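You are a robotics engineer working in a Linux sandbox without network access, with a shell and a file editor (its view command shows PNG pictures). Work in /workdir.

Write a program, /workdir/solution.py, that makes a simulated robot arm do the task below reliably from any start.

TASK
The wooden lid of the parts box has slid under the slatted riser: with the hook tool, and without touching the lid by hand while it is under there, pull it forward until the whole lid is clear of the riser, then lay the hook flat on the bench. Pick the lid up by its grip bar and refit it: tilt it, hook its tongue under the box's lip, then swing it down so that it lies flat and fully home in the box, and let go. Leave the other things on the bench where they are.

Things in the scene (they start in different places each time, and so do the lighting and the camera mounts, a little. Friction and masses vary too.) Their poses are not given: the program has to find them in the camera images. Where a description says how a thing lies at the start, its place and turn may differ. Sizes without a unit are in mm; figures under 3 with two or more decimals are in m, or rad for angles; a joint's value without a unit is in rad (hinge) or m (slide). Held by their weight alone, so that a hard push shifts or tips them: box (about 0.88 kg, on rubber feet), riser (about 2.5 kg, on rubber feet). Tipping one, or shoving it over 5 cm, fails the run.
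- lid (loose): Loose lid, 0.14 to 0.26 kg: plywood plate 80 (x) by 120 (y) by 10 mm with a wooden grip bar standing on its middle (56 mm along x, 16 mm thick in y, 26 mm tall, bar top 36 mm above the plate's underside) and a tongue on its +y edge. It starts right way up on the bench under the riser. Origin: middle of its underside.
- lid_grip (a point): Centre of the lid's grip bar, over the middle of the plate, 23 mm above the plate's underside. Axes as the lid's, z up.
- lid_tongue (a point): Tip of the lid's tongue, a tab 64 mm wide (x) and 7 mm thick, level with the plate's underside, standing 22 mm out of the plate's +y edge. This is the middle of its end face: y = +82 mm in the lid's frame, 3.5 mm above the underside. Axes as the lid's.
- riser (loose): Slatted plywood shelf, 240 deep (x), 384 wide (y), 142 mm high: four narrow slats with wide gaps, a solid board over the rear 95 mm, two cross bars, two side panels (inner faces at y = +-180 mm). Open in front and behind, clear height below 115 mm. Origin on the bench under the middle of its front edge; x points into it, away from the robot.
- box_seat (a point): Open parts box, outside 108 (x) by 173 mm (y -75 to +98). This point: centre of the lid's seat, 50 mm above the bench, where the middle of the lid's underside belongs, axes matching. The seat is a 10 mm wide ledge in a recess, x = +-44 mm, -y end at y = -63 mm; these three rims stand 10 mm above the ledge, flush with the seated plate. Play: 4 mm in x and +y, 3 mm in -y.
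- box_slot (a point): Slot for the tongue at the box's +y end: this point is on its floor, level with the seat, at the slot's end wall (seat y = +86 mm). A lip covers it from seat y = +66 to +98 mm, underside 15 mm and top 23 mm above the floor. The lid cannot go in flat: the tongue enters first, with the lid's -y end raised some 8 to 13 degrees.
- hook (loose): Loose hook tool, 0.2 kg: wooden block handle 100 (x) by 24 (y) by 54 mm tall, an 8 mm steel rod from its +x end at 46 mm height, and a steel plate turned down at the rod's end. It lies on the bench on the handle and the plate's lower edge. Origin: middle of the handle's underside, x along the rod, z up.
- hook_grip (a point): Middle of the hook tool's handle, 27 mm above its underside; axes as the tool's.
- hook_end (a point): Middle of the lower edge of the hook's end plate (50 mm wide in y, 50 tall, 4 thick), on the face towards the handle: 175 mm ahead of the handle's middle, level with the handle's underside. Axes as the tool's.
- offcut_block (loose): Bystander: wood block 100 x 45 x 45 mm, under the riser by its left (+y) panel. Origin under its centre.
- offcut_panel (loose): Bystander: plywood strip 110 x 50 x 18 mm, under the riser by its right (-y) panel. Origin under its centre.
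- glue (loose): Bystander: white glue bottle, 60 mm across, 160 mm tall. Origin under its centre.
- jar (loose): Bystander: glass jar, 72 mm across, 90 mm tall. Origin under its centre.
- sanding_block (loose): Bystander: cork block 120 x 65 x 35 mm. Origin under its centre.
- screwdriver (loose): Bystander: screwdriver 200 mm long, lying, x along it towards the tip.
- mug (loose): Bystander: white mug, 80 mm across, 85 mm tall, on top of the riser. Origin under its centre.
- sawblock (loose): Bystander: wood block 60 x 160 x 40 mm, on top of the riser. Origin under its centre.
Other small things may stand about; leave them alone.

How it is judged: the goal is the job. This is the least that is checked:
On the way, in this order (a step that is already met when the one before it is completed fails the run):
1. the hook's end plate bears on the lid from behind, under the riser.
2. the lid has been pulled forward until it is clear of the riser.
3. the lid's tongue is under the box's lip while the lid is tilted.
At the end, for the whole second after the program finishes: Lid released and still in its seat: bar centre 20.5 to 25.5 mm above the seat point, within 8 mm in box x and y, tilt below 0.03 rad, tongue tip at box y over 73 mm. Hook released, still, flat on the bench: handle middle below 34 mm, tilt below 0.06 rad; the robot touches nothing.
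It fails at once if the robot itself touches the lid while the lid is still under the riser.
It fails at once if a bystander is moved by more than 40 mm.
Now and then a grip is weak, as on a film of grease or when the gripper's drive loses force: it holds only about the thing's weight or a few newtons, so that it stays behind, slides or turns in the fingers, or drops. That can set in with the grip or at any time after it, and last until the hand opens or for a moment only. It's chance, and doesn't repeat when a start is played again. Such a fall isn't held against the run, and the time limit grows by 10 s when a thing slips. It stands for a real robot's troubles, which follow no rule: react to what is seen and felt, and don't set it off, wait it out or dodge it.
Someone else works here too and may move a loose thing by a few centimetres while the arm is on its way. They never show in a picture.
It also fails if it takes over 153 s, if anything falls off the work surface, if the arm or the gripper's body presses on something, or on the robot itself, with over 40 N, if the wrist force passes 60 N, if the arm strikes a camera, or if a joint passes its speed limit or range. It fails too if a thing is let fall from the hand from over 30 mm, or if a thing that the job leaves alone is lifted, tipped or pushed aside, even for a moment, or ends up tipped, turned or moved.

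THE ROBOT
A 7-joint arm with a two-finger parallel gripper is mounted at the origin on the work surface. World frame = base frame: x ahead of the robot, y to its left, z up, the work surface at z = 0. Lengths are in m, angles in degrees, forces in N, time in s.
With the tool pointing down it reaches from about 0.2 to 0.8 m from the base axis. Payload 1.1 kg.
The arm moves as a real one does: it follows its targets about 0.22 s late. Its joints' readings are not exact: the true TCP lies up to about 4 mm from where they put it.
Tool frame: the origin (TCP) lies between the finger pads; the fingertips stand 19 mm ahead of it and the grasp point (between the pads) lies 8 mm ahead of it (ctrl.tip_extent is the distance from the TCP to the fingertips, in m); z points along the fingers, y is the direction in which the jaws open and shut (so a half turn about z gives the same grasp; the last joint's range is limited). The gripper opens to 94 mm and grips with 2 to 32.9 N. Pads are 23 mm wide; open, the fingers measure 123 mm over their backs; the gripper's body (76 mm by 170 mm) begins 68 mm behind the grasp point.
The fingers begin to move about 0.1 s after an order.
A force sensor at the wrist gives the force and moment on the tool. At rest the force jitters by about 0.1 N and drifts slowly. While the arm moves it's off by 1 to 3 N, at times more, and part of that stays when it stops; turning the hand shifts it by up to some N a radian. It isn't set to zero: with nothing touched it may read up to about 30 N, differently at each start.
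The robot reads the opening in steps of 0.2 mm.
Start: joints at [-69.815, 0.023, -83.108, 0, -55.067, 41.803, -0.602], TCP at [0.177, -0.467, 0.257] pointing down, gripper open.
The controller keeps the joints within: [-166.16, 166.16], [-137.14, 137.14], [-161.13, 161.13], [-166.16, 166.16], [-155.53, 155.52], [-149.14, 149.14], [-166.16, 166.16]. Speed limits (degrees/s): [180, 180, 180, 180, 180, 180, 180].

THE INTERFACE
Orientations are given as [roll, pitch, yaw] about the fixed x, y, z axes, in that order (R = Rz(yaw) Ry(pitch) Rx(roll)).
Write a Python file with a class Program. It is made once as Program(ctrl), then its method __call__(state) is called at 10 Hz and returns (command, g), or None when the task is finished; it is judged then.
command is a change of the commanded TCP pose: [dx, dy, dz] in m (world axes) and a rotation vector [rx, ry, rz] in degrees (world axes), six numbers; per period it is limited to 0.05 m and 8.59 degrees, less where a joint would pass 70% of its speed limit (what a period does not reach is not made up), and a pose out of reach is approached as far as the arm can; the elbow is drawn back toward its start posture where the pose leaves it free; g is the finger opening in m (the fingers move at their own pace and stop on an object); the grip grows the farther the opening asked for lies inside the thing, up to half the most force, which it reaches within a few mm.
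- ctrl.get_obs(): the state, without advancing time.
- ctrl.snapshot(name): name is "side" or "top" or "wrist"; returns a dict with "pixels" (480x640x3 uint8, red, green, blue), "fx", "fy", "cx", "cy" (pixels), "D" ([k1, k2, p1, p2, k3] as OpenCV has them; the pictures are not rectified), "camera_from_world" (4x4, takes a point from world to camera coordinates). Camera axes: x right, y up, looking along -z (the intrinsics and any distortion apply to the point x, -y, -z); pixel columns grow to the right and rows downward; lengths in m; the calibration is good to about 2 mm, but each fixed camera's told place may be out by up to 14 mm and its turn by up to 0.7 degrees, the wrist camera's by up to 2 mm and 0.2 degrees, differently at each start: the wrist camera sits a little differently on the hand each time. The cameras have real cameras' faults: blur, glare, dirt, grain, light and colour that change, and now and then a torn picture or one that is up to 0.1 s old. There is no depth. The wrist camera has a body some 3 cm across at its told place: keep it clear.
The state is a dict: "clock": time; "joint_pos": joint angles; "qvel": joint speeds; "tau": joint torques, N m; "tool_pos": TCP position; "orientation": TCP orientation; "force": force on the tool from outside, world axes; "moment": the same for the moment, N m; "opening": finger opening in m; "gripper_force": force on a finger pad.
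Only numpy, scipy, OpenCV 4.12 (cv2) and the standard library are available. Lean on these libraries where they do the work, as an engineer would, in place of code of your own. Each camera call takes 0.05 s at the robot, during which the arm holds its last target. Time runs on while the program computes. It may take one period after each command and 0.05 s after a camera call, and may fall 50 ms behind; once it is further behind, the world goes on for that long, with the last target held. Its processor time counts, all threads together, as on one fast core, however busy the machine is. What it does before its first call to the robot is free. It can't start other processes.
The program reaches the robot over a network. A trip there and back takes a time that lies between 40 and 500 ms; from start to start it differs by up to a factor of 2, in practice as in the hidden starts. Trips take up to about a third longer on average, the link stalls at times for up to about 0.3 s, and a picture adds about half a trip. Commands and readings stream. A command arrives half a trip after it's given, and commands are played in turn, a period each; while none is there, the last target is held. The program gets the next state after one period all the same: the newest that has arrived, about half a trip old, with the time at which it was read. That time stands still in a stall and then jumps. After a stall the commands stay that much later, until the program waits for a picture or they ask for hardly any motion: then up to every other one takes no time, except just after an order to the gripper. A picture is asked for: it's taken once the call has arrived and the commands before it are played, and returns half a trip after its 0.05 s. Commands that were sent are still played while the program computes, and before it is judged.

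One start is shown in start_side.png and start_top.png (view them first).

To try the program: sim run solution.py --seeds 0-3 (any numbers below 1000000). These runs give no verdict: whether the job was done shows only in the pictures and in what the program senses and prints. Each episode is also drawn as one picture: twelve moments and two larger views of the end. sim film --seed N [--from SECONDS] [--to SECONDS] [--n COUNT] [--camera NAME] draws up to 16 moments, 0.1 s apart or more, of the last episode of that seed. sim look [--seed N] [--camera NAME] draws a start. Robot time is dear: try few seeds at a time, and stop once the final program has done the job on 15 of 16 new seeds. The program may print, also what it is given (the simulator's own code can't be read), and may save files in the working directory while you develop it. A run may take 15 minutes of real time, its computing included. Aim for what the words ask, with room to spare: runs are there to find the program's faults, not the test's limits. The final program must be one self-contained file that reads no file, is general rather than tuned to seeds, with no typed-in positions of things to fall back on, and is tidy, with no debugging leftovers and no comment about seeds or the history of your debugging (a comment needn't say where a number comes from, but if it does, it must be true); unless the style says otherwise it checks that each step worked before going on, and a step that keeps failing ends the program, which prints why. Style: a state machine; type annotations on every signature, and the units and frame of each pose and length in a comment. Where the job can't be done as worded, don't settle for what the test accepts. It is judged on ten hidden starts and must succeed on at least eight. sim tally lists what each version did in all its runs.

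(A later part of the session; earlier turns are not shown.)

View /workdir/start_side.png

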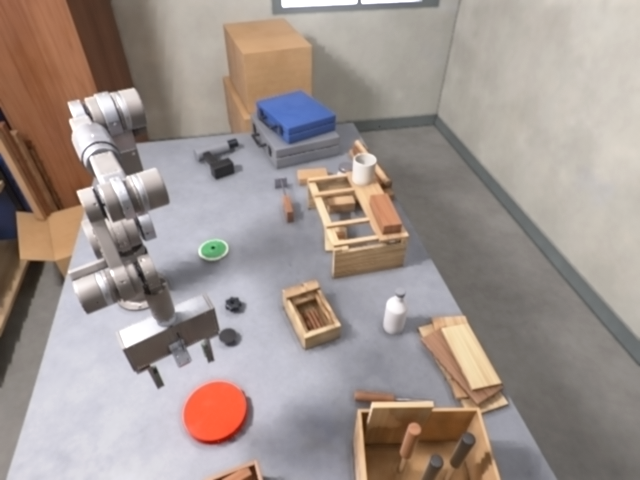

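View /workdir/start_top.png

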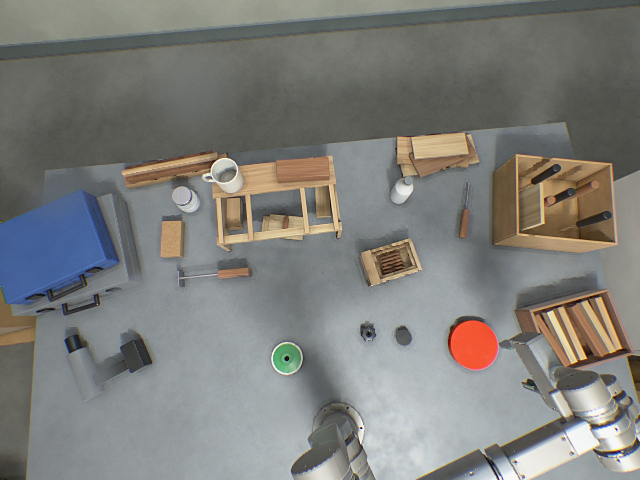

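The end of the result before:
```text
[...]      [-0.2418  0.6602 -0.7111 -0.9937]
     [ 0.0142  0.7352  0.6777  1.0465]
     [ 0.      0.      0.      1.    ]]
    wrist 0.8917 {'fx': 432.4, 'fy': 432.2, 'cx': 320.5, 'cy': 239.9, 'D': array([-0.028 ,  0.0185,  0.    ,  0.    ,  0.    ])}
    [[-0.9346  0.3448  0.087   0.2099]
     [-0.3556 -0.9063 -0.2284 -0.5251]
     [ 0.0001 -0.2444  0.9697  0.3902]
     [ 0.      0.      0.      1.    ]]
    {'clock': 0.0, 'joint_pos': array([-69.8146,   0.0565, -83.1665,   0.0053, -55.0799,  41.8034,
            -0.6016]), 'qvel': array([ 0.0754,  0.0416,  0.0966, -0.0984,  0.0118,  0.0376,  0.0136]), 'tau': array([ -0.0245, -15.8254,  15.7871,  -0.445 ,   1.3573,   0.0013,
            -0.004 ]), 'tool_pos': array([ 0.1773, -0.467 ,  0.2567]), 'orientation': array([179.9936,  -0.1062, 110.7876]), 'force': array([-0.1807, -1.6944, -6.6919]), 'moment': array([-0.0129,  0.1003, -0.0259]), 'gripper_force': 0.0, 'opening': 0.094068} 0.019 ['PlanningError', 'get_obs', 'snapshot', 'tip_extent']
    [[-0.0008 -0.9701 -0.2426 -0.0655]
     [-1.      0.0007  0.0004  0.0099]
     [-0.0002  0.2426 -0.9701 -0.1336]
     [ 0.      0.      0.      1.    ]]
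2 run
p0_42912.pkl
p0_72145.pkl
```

```bash
cd /workdir; cat > util.py <<'E'
import numpy as np, cv2, pickle
np.set_printoptions(precision=4,suppress=True,linewidth=150)
def proj(s,P):
    T=np.array(s['camera_from_world']); c=P@T[:3,:3].T+T[:3,3]
    x=c[...,0]/-c[...,2]; y=-c[...,1]/-c[...,2]; k1,k2,p1,p2,k3=s['D']; r=x*x+y*y
    f=1+r*(k1+r*(k2+r*k3))
    return np.stack([s['fx']*(x*f+2*p1*x*y+p2*(r+2*x*x))+s['cx'], s['fy']*(y*f+p1*(r+2*y*y)+2*p2*x*y)+s['cy']],-1)
def ortho(s,z,x0,x1,y0,y1,res,grid=0.1):
    X,Y=np.meshgrid(np.arange(x1,x0,-res),np.arange(y1,y0,-res),indexing='ij')
    uv=proj(s,np.stack([X,Y,X*0+z],-1)).astype(np.float32)
    im=cv2.remap(s['pixels'][...,::-1].copy(),uv,None,cv2.INTER_CUBIC)
    if grid:
        for x in np.arange(np.ceil(x0/grid)*grid,x1,grid):
            r=int(round((x1-x)/res)); im[min(r,im.shape[0]-1),::3]=(0,255,255); cv2.putText(im,'%.2f'%x,(0,r),0,.4,(0,255,255))
        for y in np.arange(np.ceil(y0/grid)*grid,y1,grid):
            c=int(round((y1-y)/res)); im[::3,min(c,im.shape[1]-1)]=(0,255,255); cv2.putText(im,'%.2f'%y,(c,10),0,.4,(0,255,255))
    return im
E
python3 -c "
from util import *
import glob
D=[pickle.load(open(f,'rb')) for f in sorted(glob.glob('data/p0*'))]
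cv2.imwrite('m.png',np.vstack([ortho(d['top'],0,.1,.9,-.64,.64,.001)[:,:1280] for d in D[:1]]+[np.hstack([d[k]['pixels'][...,::-1] for d in D]) for k in ('wrist','side')]))"
```

View /workdir/m.png

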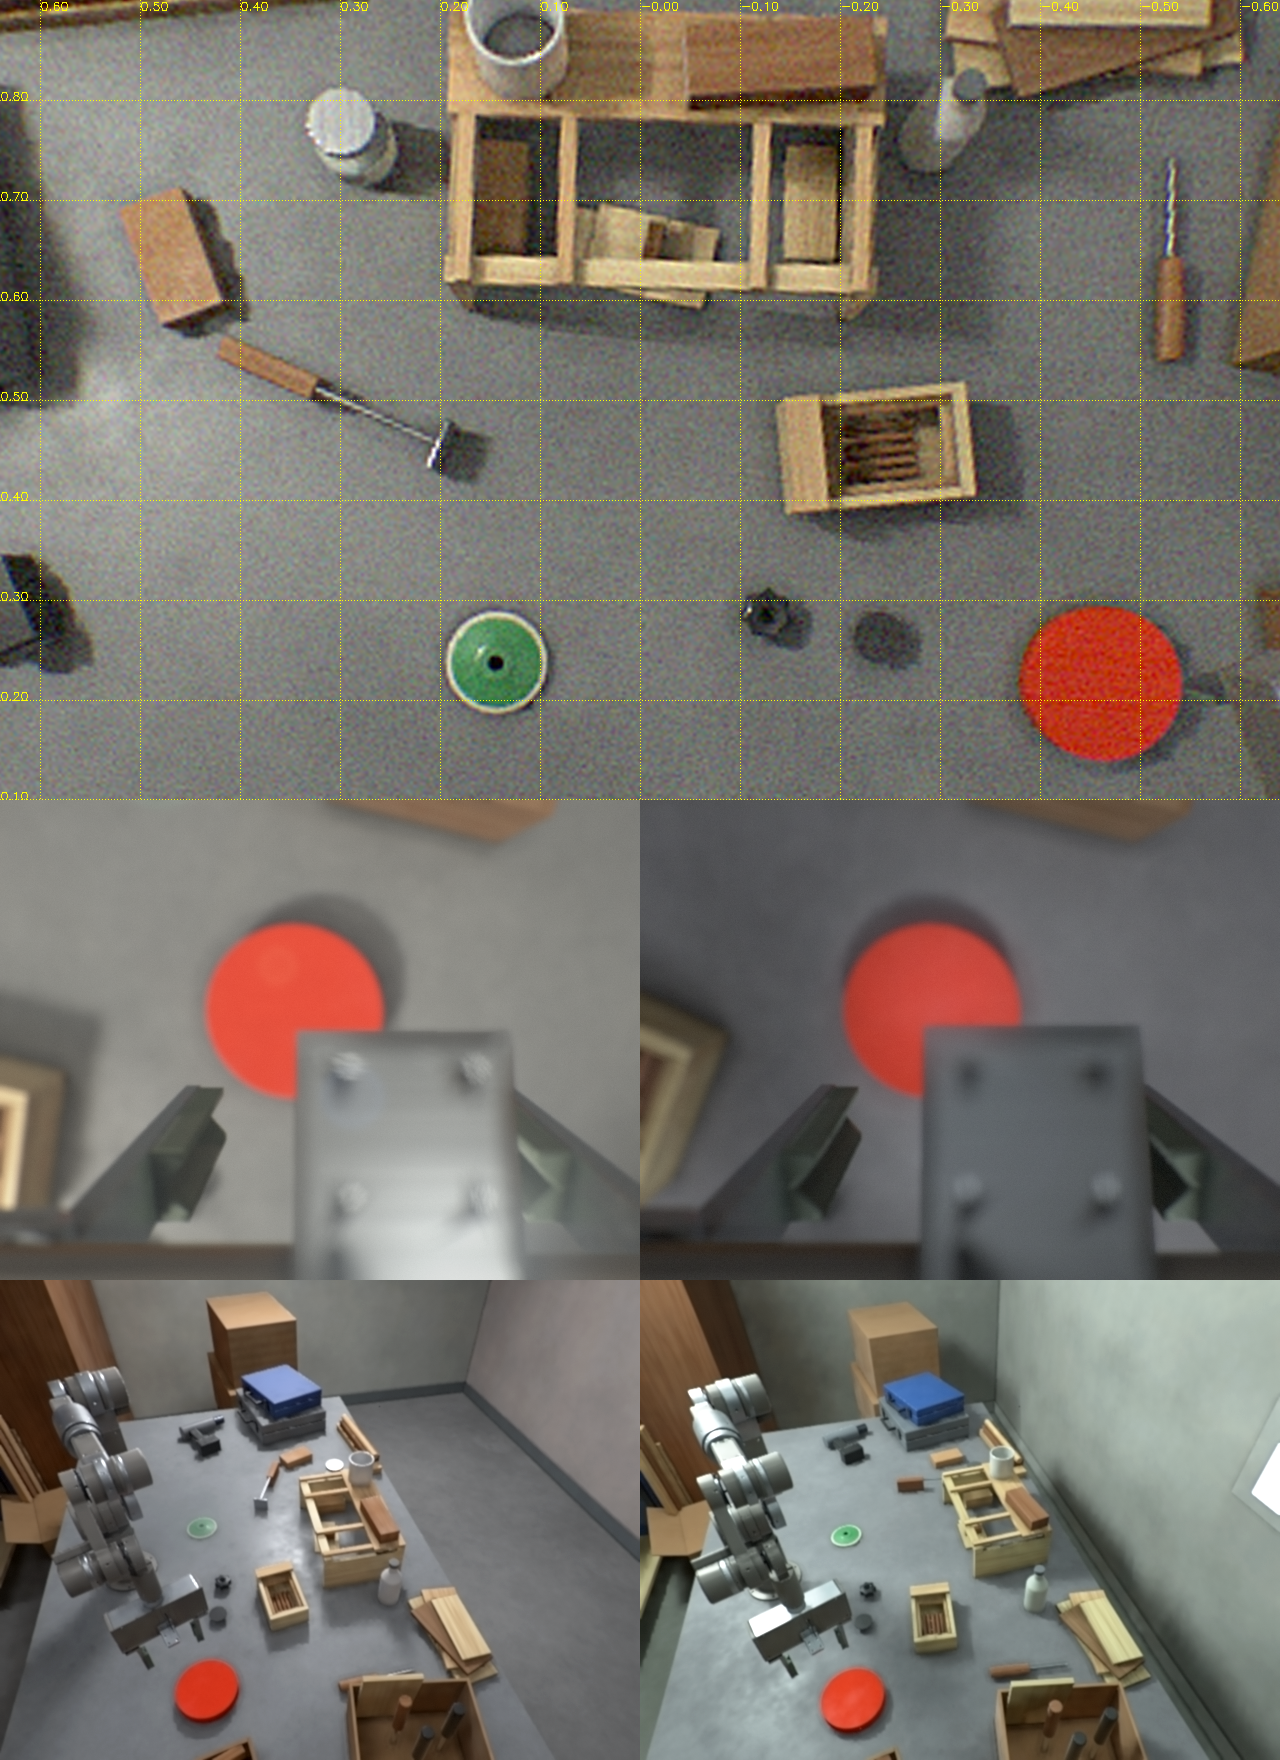

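```bash
cd /workdir; for s in $(seq 7 36); do sim look --seed $s --camera top >/dev/null; done; python3 -c "
import cv2,numpy as np
I=[cv2.putText(cv2.imread(f'pics/look_{i+1}.png')[130:380,120:510].copy(),str(i),(5,240),0,.7,(0,255,255),2) for i in range(7,37)]
cv2.imwrite('m.png',np.vstack([np.hstack(I[k:k+5]) for k in range(0,30,5)]))"
cat > probe1.py <<'E'
import numpy as np, pickle
from scipy.spatial.transform import Rotation as R
np.set_printoptions(precision=4,suppress=True)
def down(yaw,pitch=0): return R.from_euler('z',yaw,degrees=True)*R.from_euler('y',-pitch,degrees=True)*R.from_euler('xyz',[180,0,180],degrees=True)
class Program:
    def __init__(s,ctrl): s.c=ctrl; s.gen=s.run(); s.log=[]; s.pics=[]; s.g=.094
    def __call__(s,st):
        s.st=st
        c=next(s.gen,None)
        s.log.append((st,s.p.copy(),s.r.as_rotvec()))
        if c is None: pickle.dump((s.log,s.pics),open('data/p1.pkl','wb'))
        return c
    def move(s,p,r,v=.3,w=70,wait=10):
        p=np.array(p);p0,r0=s.p,s.r; rv=(r*r0.inv()).as_rotvec(degrees=True)
        n=int(max(np.linalg.norm(p-p0)/v,np.linalg.norm(rv)/w)*15)+3
        u=np.linspace(0,1,n+1);u=u*u*(3-2*u)
        for d in np.diff(u):
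            s.p=s.p+d*(p-p0); s.r=R.from_rotvec(d*rv,degrees=True)*s.r
            yield np.r_[d*(p-p0),d*rv],s.g
        for i in range(wait): yield np.zeros(6),s.g
        print(s.st['clock'],s.st['tool_pos']-p,(R.from_euler('xyz',s.st['orientation'],degrees=True)*r.inv()).as_rotvec(degrees=True),s.st['joint_pos'].round(0),s.st['force'].round(1))
    def snap(s,n): s.pics.append((n,s.c.snapshot(n),s.st))
    def run(s):
        s.p=np.array(s.st['tool_pos']); s.r=R.from_euler('xyz',s.st['orientation'],degrees=True)
        s.snap('top');s.snap('side')
        for p,r in [((.38,-.22,.22),down(0)),((.28,-.22,.18),down(0,25)),((.445,-.36,.22),down(90,15)),((.56,0,.27),down(0)),((.46,0,.2),down(0,25)),((.44,0,.07),down(0,45)),((.44,.31,.22),down(-25)),((.545,.41,.2),down(-115))]:
            yield from s.move(p,r); s.snap('wrist')
        s.g=0
        yield from s.move((.42,.05,.2),down(0))
        yield from s.move((.42,.05,.028),down(0)); s.snap('top'); s.snap('side'); s.snap('wrist')
        f0=s.st['force']
        for i in range(60):
            print(s.st['clock'],s.p[2].round(4),s.st['tool_pos'],s.st['force']-f0)
            if s.st['force'][2]-f0[2]>6: break
            s.p=s.p+[0,0,-.0004]; yield np.r_[0,0,-.0004,0,0,0],s.g
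        for i in range(10):
            yield np.zeros(6),s.g
            print(s.st['clock'],s.p[2].round(4),s.st['tool_pos'],s.st['force']-f0)
E
sim run probe1.py --seeds 2; python3 -c "
from util import *
l,p=pickle.load(open('data/p1.pkl','rb'))
I=[x[1]['pixels'][...,::-1] for x in p[2:]];I.append(I[0]*0)
cv2.imwrite('m2.png',np.vstack([np.hstack(I[k:k+3]) for k in range(0,12,3)]))"
```

View /workdir/m.png

View /workdir/m2.png

```text
seed 2: ran (39.56 s)
  peaks (forces smoothed over 0.04 s; joint_speed as a share of its limit): {'wrist_N': 25.26, 'joint_speed': 0.52}; upsets: ['hook was moved 19 mm at 24.2 s']
  printed:
    3.8 [-0.0007 -0.0004  0.    ] [ 0.0097  0.0057 -0.023 ] [-31.  -9. -96.   0. -58.  36. -31.] [-0.4 -0.3 -6.4]
    6.2333 [ 0.0007 -0.0006  0.0011] [-0.0334 -0.1001  0.0506] [ -64.  -41. -126.   22.  -63.   20.  -64.] [-0.6 -0.3 -6.3]
    9.975 [ 0.0001 -0.0002  0.0009] [ 0.1255 -0.0302 -0.0214] [ -46.   21.  -66.   11.  -51.   53. -135.] [-2.3 -0.4 -6.5]
    13.8167 [ 0.     -0.0005  0.0008] [-0.0033 -0.1122  0.0079] [ -1.   9. -72.  -0. -51.  47.  -1.] [-0.3 -0.4 -6.6]
    16.2917 [ 0.0006 -0.0003  0.001 ] [-0.0488 -0.0922  0.0335] [  -1.  -29. -117.    0.  -52.   14.   -1.] [-0.5 -0.1 -6.3]
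    18.7417 [ 0.0006 -0.0004  0.0016] [-0.0105 -0.1734 -0.0046] [  -3.  -45. -150.    4.  -43.  -13.   -5.] [-1.   0.1 -6. ]
    22.3333 [-0.0001 -0.0009  0.0008] [-0.0947 -0.0727 -0.0018] [ 35.   6. -82.  -0. -49.  43.  60.] [ 0.1 -0.8 -6.5]
    26.1083 [-0.0001 -0.0004  0.0009] [-0.0764  0.0641  0.0185] [ 37.  31. -56.  -0. -42.  52. 151.] [-1.1 -2.7 -6.6]
    30.3583 [ 0.0003 -0.0002  0.0009] [-0.0111 -0.118   0.0078] [   6.  -12. -100.   -0.  -58.   34.    6.] [-0.5 -0.1 -6.5]
    32.475 [ 0.0005 -0.0004  0.0014] [-0.0052 -0.1621  0.0059] [   6.   -2. -114.   -0.  -48.   20.    6.] [-0.5 -0.1 -6.5]
    32.475 0.028 [0.4205 0.0496 0.0294] [0. 0. 0.]
    34.1917 0.0276 [0.4202 0.0496 0.0288] [ 0.0444 -0.005  -0.0055]
    34.275 0.0272 [0.4202 0.0496 0.0288] [-0.0747  0.0488 -0.0895]
    34.3917 0.0268 [0.4202 0.0496 0.0288] [-0.0592  0.0243 -0.1198]
    34.4583 0.0264 [0.4202 0.0496 0.0288] [-0.0154 -0.0606  0.002 ]
    34.5833 0.026 [0.4202 0.0496 0.0288] [ 0.0664  0.0005 -0.0949]
    34.7 0.0256 [0.4203 0.0496 0.0288] [-0.2623 -0.0785 -0.3223]
    34.7833 0.0252 [0.4206 0.0496 0.0286] [ 0.1307 -0.341   0.0786]
    34.9 0.0248 [0.4198 0.0495 0.0276] [-0.2681 -0.1081 -0.1789]
    34.9917 0.0244 [0.4196 0.0495 0.0272] [-0.1344  0.1938 -0.0049]
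    35.1 0.024 [0.4196 0.0495 0.0269] [ 0.047  -0.0398 -0.0969]
    35.2 0.0236 [0.4196 0.0495 0.0266] [ 0.0025  0.0459 -0.1223]
    35.2917 0.0232 [0.4198 0.0495 0.0263] [ 0.0099 -0.021  -0.0727]
    35.4 0.0228 [0.4199 0.0495 0.0259] [0.0002 0.1889 0.042 ]
    35.475 0.0224 [0.42   0.0495 0.0256] [-0.0388 -0.0013 -0.1946]
    35.6 0.022 [0.42   0.0495 0.0251] [ 0.0874 -0.1583 -0.0654]
    35.6917 0.0216 [0.4201 0.0496 0.0247] [ 0.2004 -0.0476 -0.3275]
    35.775 0.0212 [0.4201 0.0496 0.0244] [ 0.3606 -0.038   0.0059]
    35.875 0.0208 [0.4201 0.0496 0.024 ] [ 0.2387  0.1493 -0.0473]
    35.9833 0.0204 [0.4201 0.0496 0.0236] [ 0.1586 -0.0515 -0.1559]
    36.0833 0.02 [0.4201 0.0496 0.0232] [ 0.0335  0.1208 -0.2387]
    36.1833 0.0196 [0.4201 0.0496 0.0228] [ 0.0651  0.2561 -0.1421]
    36.2667 0.0192 [0.4201 0.0496 0.0224] [-0.1165  0.045  -0.0886]
    36.3667 0.0188 [0.4201 0.0496 0.022 ] [ 0.1514  0.2615 -0.1064]
    36.4833 0.0184 [0.4201 0.0496 0.0216] [-0.1351 -0.1659  0.0564]
    36.5583 0.018 [0.4201 0.0496 0.0213] [-0.0116  0.2585 -0.1735]
    36.6667 0.0176 [0.4201 0.0496 0.0208] [ 0.1531 -0.1633  0.0613]
    36.7833 0.0172 [0.4201 0.0496 0.0207] [-0.6721 -0.1351  4.5916]
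    36.8667 0.0168 [0.4201 0.0496 0.0207] [-0.9553 -0.1925  7.2437]
    36.9833 0.0168 [0.4201 0.0496 0.0207] [-2.3134 -0.2771 11.2844]
    37.1 0.0168 [0.4201 0.0496 0.0207] [-2.7639 -0.4304 14.6817]
    37.1917 0.0168 [0.4201 0.0496 0.0206] [-3.9515 -0.489  17.8622]
    37.2833 0.0168 [0.4201 0.0496 0.0206] [-4.2514 -0.391  20.4715]
    37.4 0.0168 [0.4201 0.0496 0.0206] [-5.5006 -0.3878 23.5697]
    37.4833 0.0168 [0.4201 0.0496 0.0206] [-5.4872 -0.4573 24.1437]
    37.575 0.0168 [0.4201 0.0496 0.0206] [-5.4151 -0.4799 24.4995]
    37.5917 0.0168 [0.4201 0.0496 0.0206] [-5.5932 -0.564  24.4202]
    37.7833 0.0168 [0.4201 0.0496 0.0206] [-5.5779 -0.5115 24.5211]
    37.8667 0.0168 [0.4201 0.0496 0.0206] [-5.5572 -0.5116 24.4634]
seed 2 drawn, picture: /workdir/pics/film_3_2.png
1 run
```

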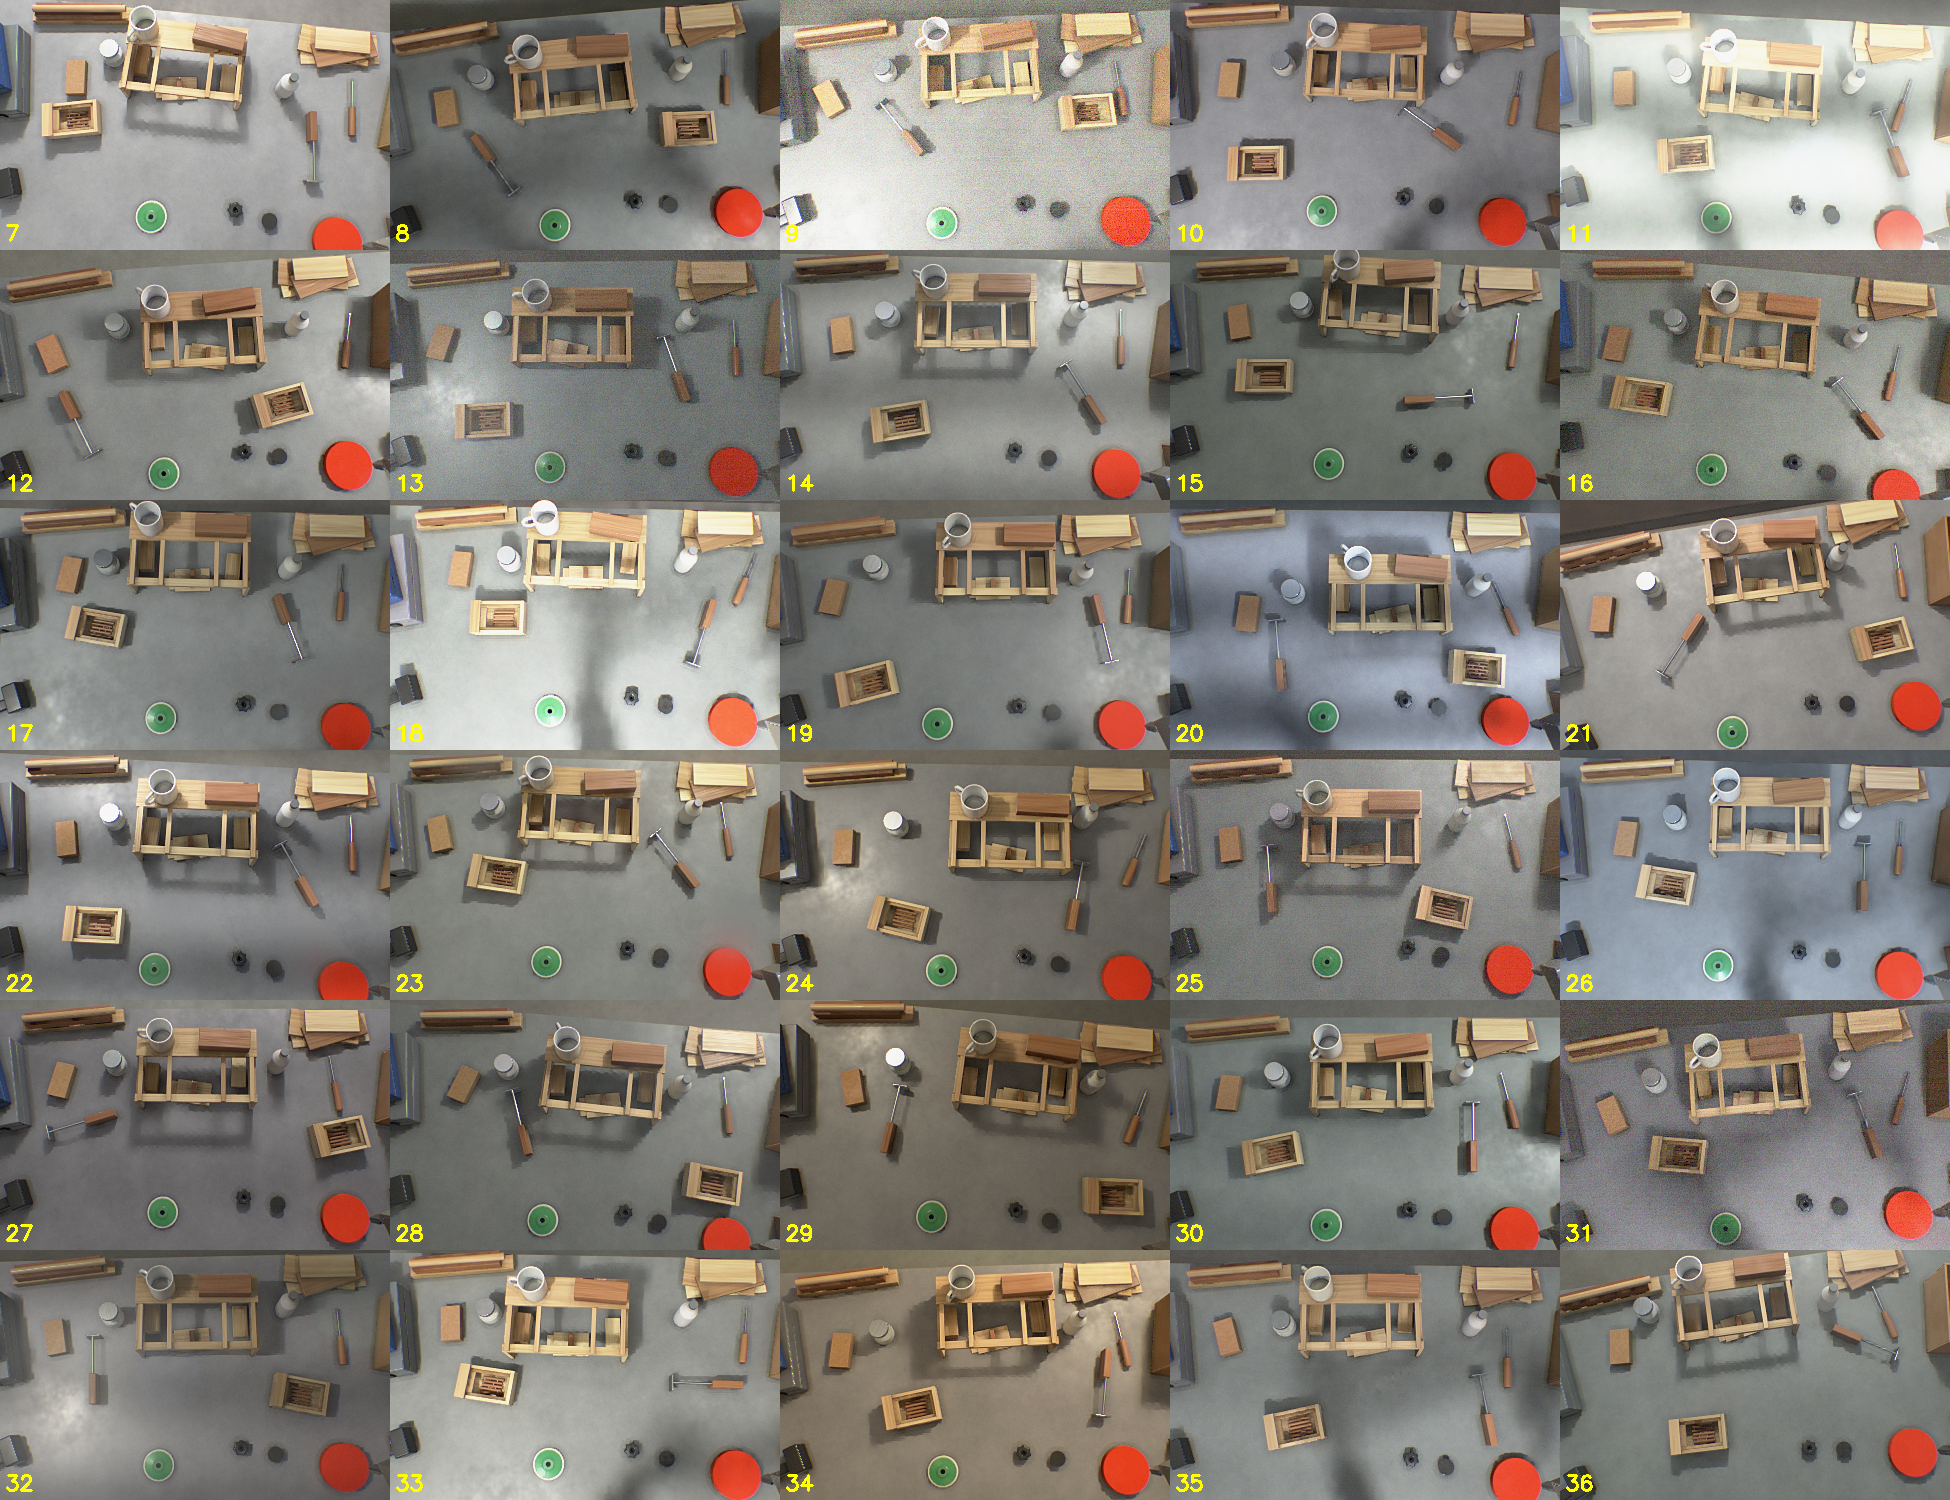

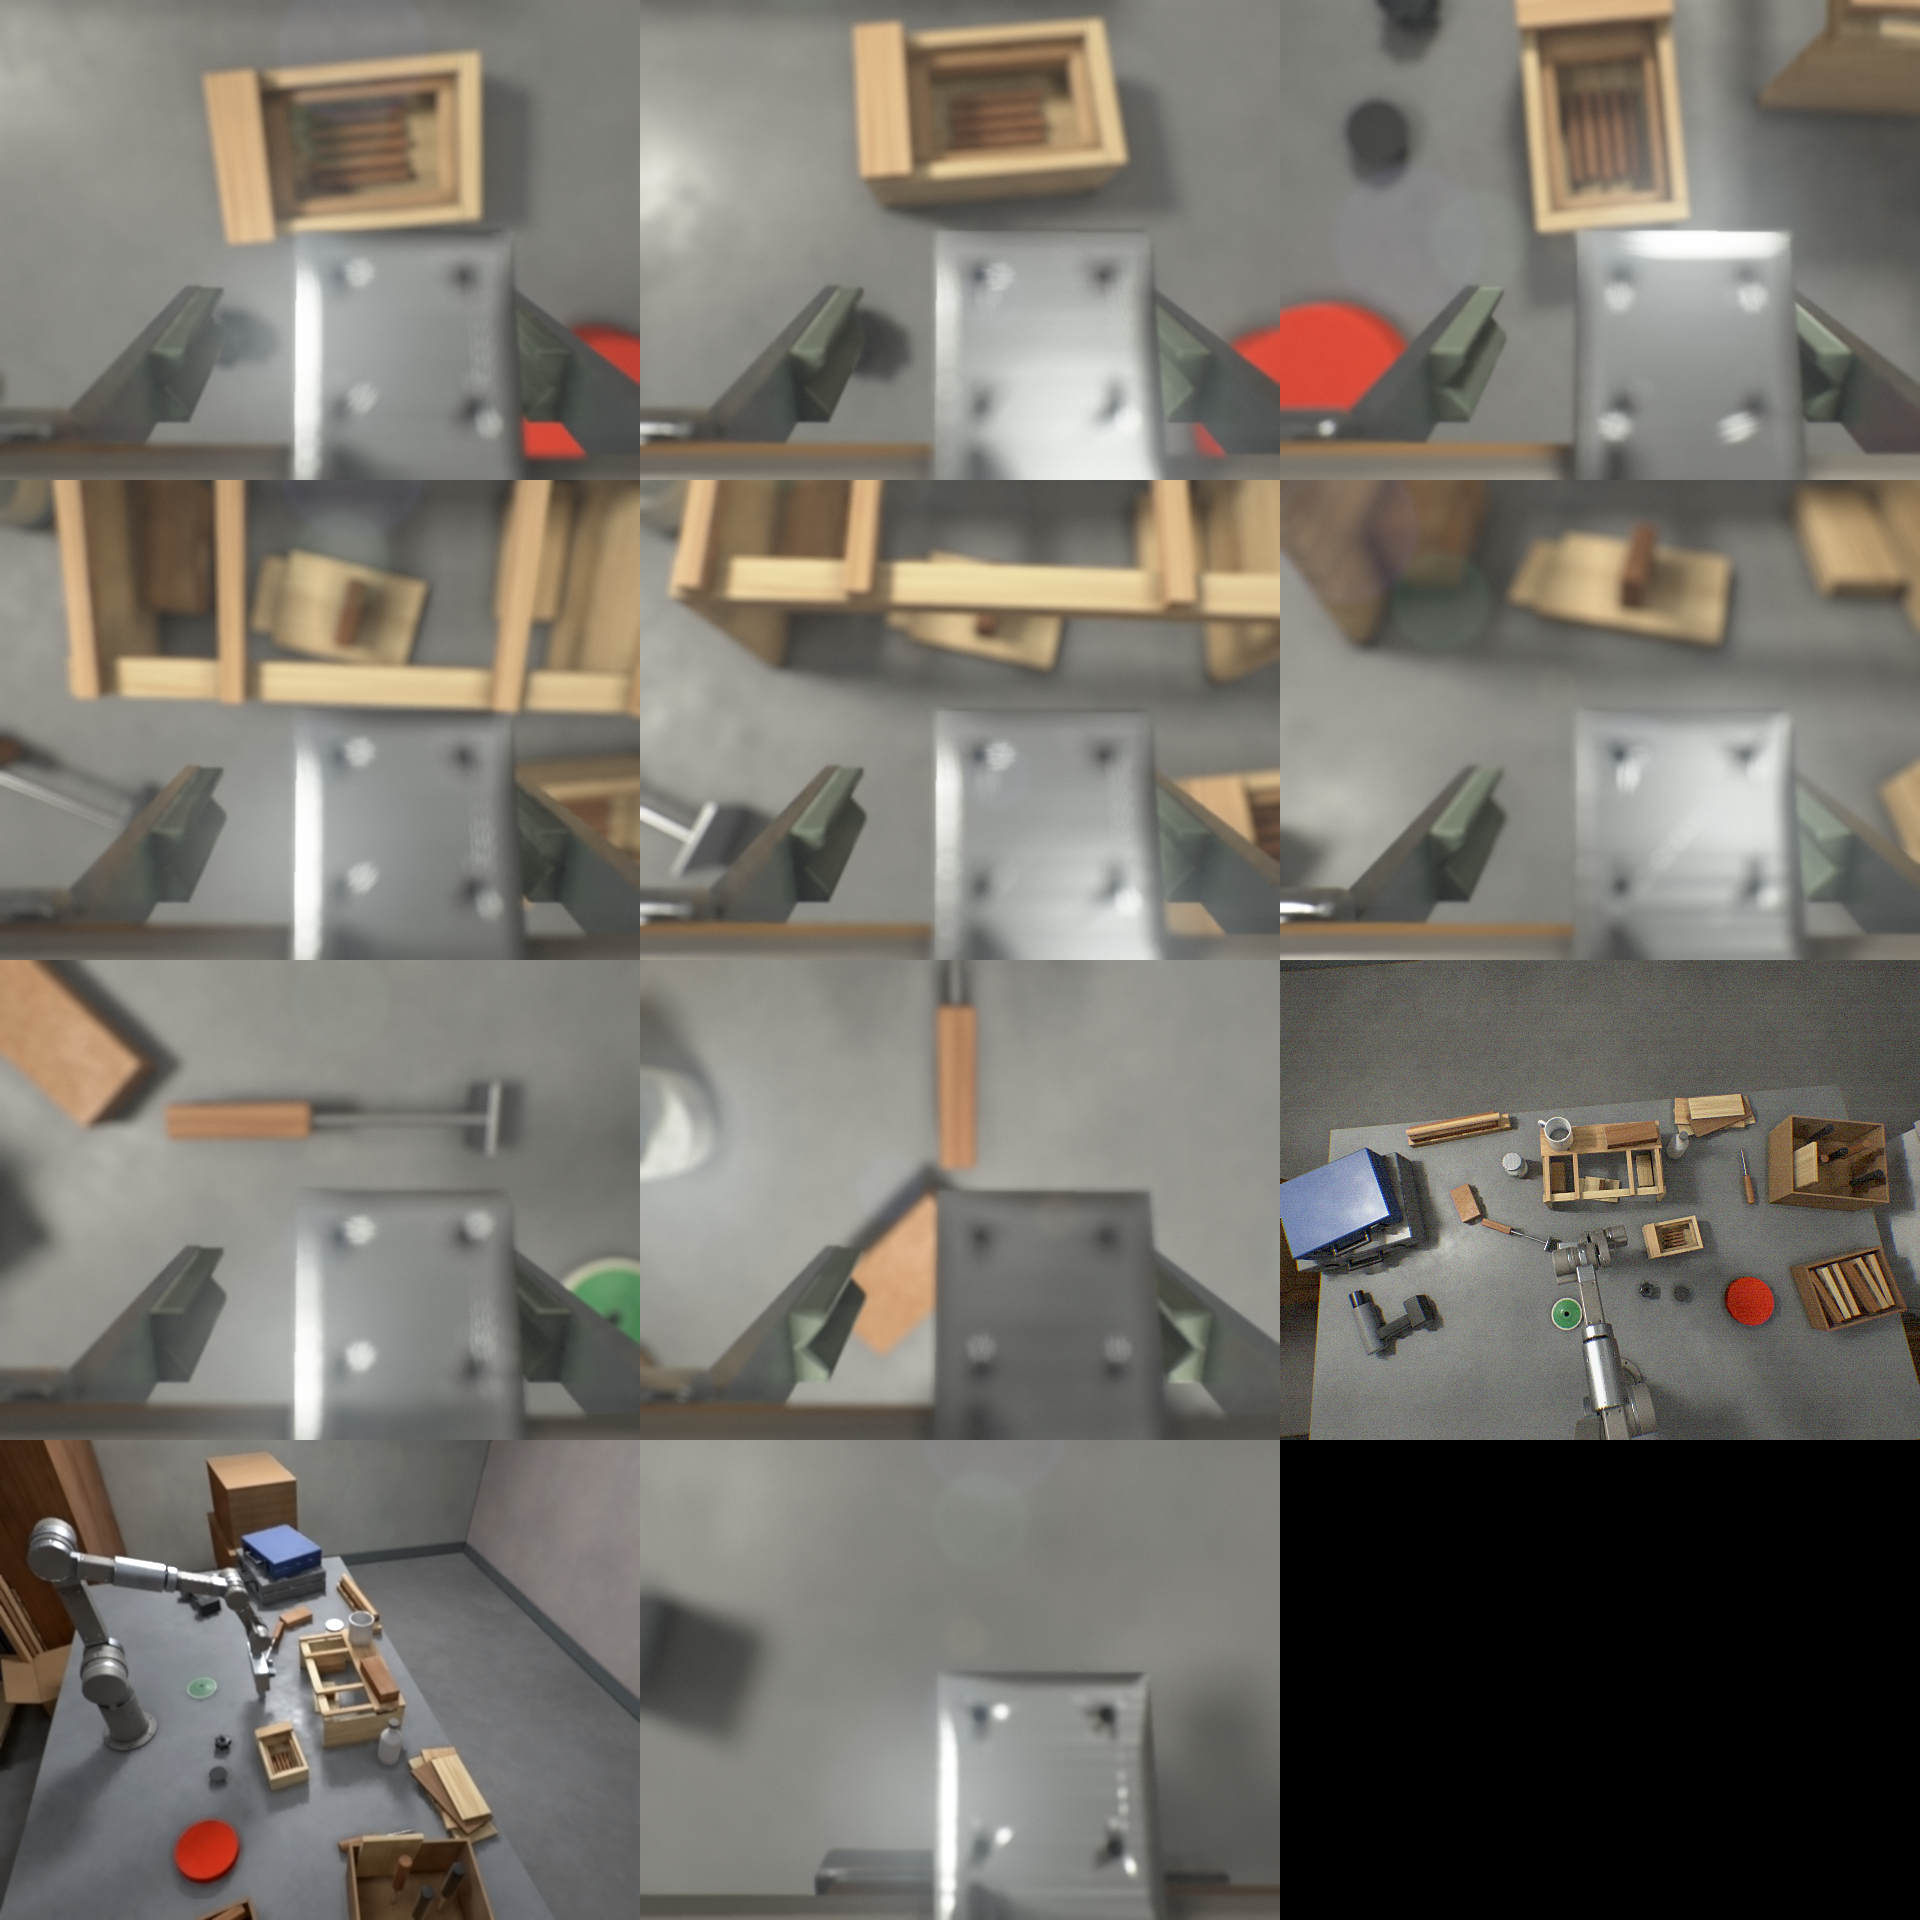

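```bash
cd /workdir; cat > kin.py <<'E'
from util import *
from scipy.spatial.transform import Rotation as R
from scipy.optimize import least_squares
AX=np.array([[0,0,1],[0,1,0],[0,-1,0],[0,0,1],[0,-1,0],[0,1,0],[0,0,1.]])
def fk(q,L,ax=AX,all=False):
    M=np.eye(3);p=np.zeros(3);P=[];A=[]
    for i in range(7):
        P.append(p);A.append(M@ax[i])
        M=M@R.from_rotvec(ax[i]*q[i],degrees=True).as_matrix(); p=p+M@np.array([L[7+i],0,L[i]])
    return (p,M,np.array(P),np.array(A)) if all else (p,M)
if __name__=='__main__':
    l,_=pickle.load(open('data/p1.pkl','rb')); S=[x[0] for x in l[::4]]
    for s4 in(1,-1):
        ax=AX.copy();ax[3]*=s4
        print([ (R.from_matrix(fk(s['joint_pos'],np.zeros(14),ax)[1]).inv()*R.from_euler('xyz',s['orientation'],degrees=True)).as_rotvec(degrees=True).round(1) for s in S[::9]])
        r=least_squares(lambda L:np.r_[np.concatenate([fk(s['joint_pos'],L,ax)[0]-s['tool_pos'] for s in S]),L[7:]*1e-3],np.r_[np.ones(7)*.2,np.zeros(7)])
        print(r.x,abs(r.fun).max())
E
python3 kin.py; python3 -c "
from util import *
l,p=pickle.load(open('data/p1.pkl','rb'))
a=ortho(p[5][1],.142,.54,.74,-.25,.25,.0004,.05)[:,:1250];b=ortho(p[6][1],.142,.54,.74,-.25,.25,.0004,.05)[:,:1250]
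c=ortho(p[2][1],.06,.37,.53,-.35,-.1,.0002,.05)[:,:1250]
cv2.imwrite('m.png',np.vstack([a,b,c]))"
```

View /workdir/m.png

```text
[array([-0., -0., -0.]), array([-0., -0., -0.]), array([ 0.,  0., -0.]), array([-0., -0., -0.]), array([-0.,  0., -0.]), array([ 0.,  0., -0.]), array([ 0.,  0., -0.]), array([-0., -0., -0.]), array([-0., -0.,  0.])]
[ 0.2484  0.3309 -0.4964  0.9156  0.1064  0.0563  0.2326 -0.0019 -0.0017 -0.0179  0.0324 -0.0158 -0.0036  0.002 ] 0.00835463795107514
[array([-0., -0., -0.]), array([-4. , -2.7,  0. ]), array([ 15.9, -18.1,  -5.4]), array([-0.1, -0. , -0. ]), array([-3.4, -0.3,  5.2]), array([ 0.1, -0.2,  0. ]), array([-0., -0.,  0.]), array([ 0., -0.,  0.]), array([ 0., -0., -0.])]
[ 0.3009  0.2162 -0.51    0.8968  0.3494  1.4836 -1.3408 -0.0056  0.0556  0.7076 -0.8895  0.122   0.0523  0.0042] 0.03916902255179124
```

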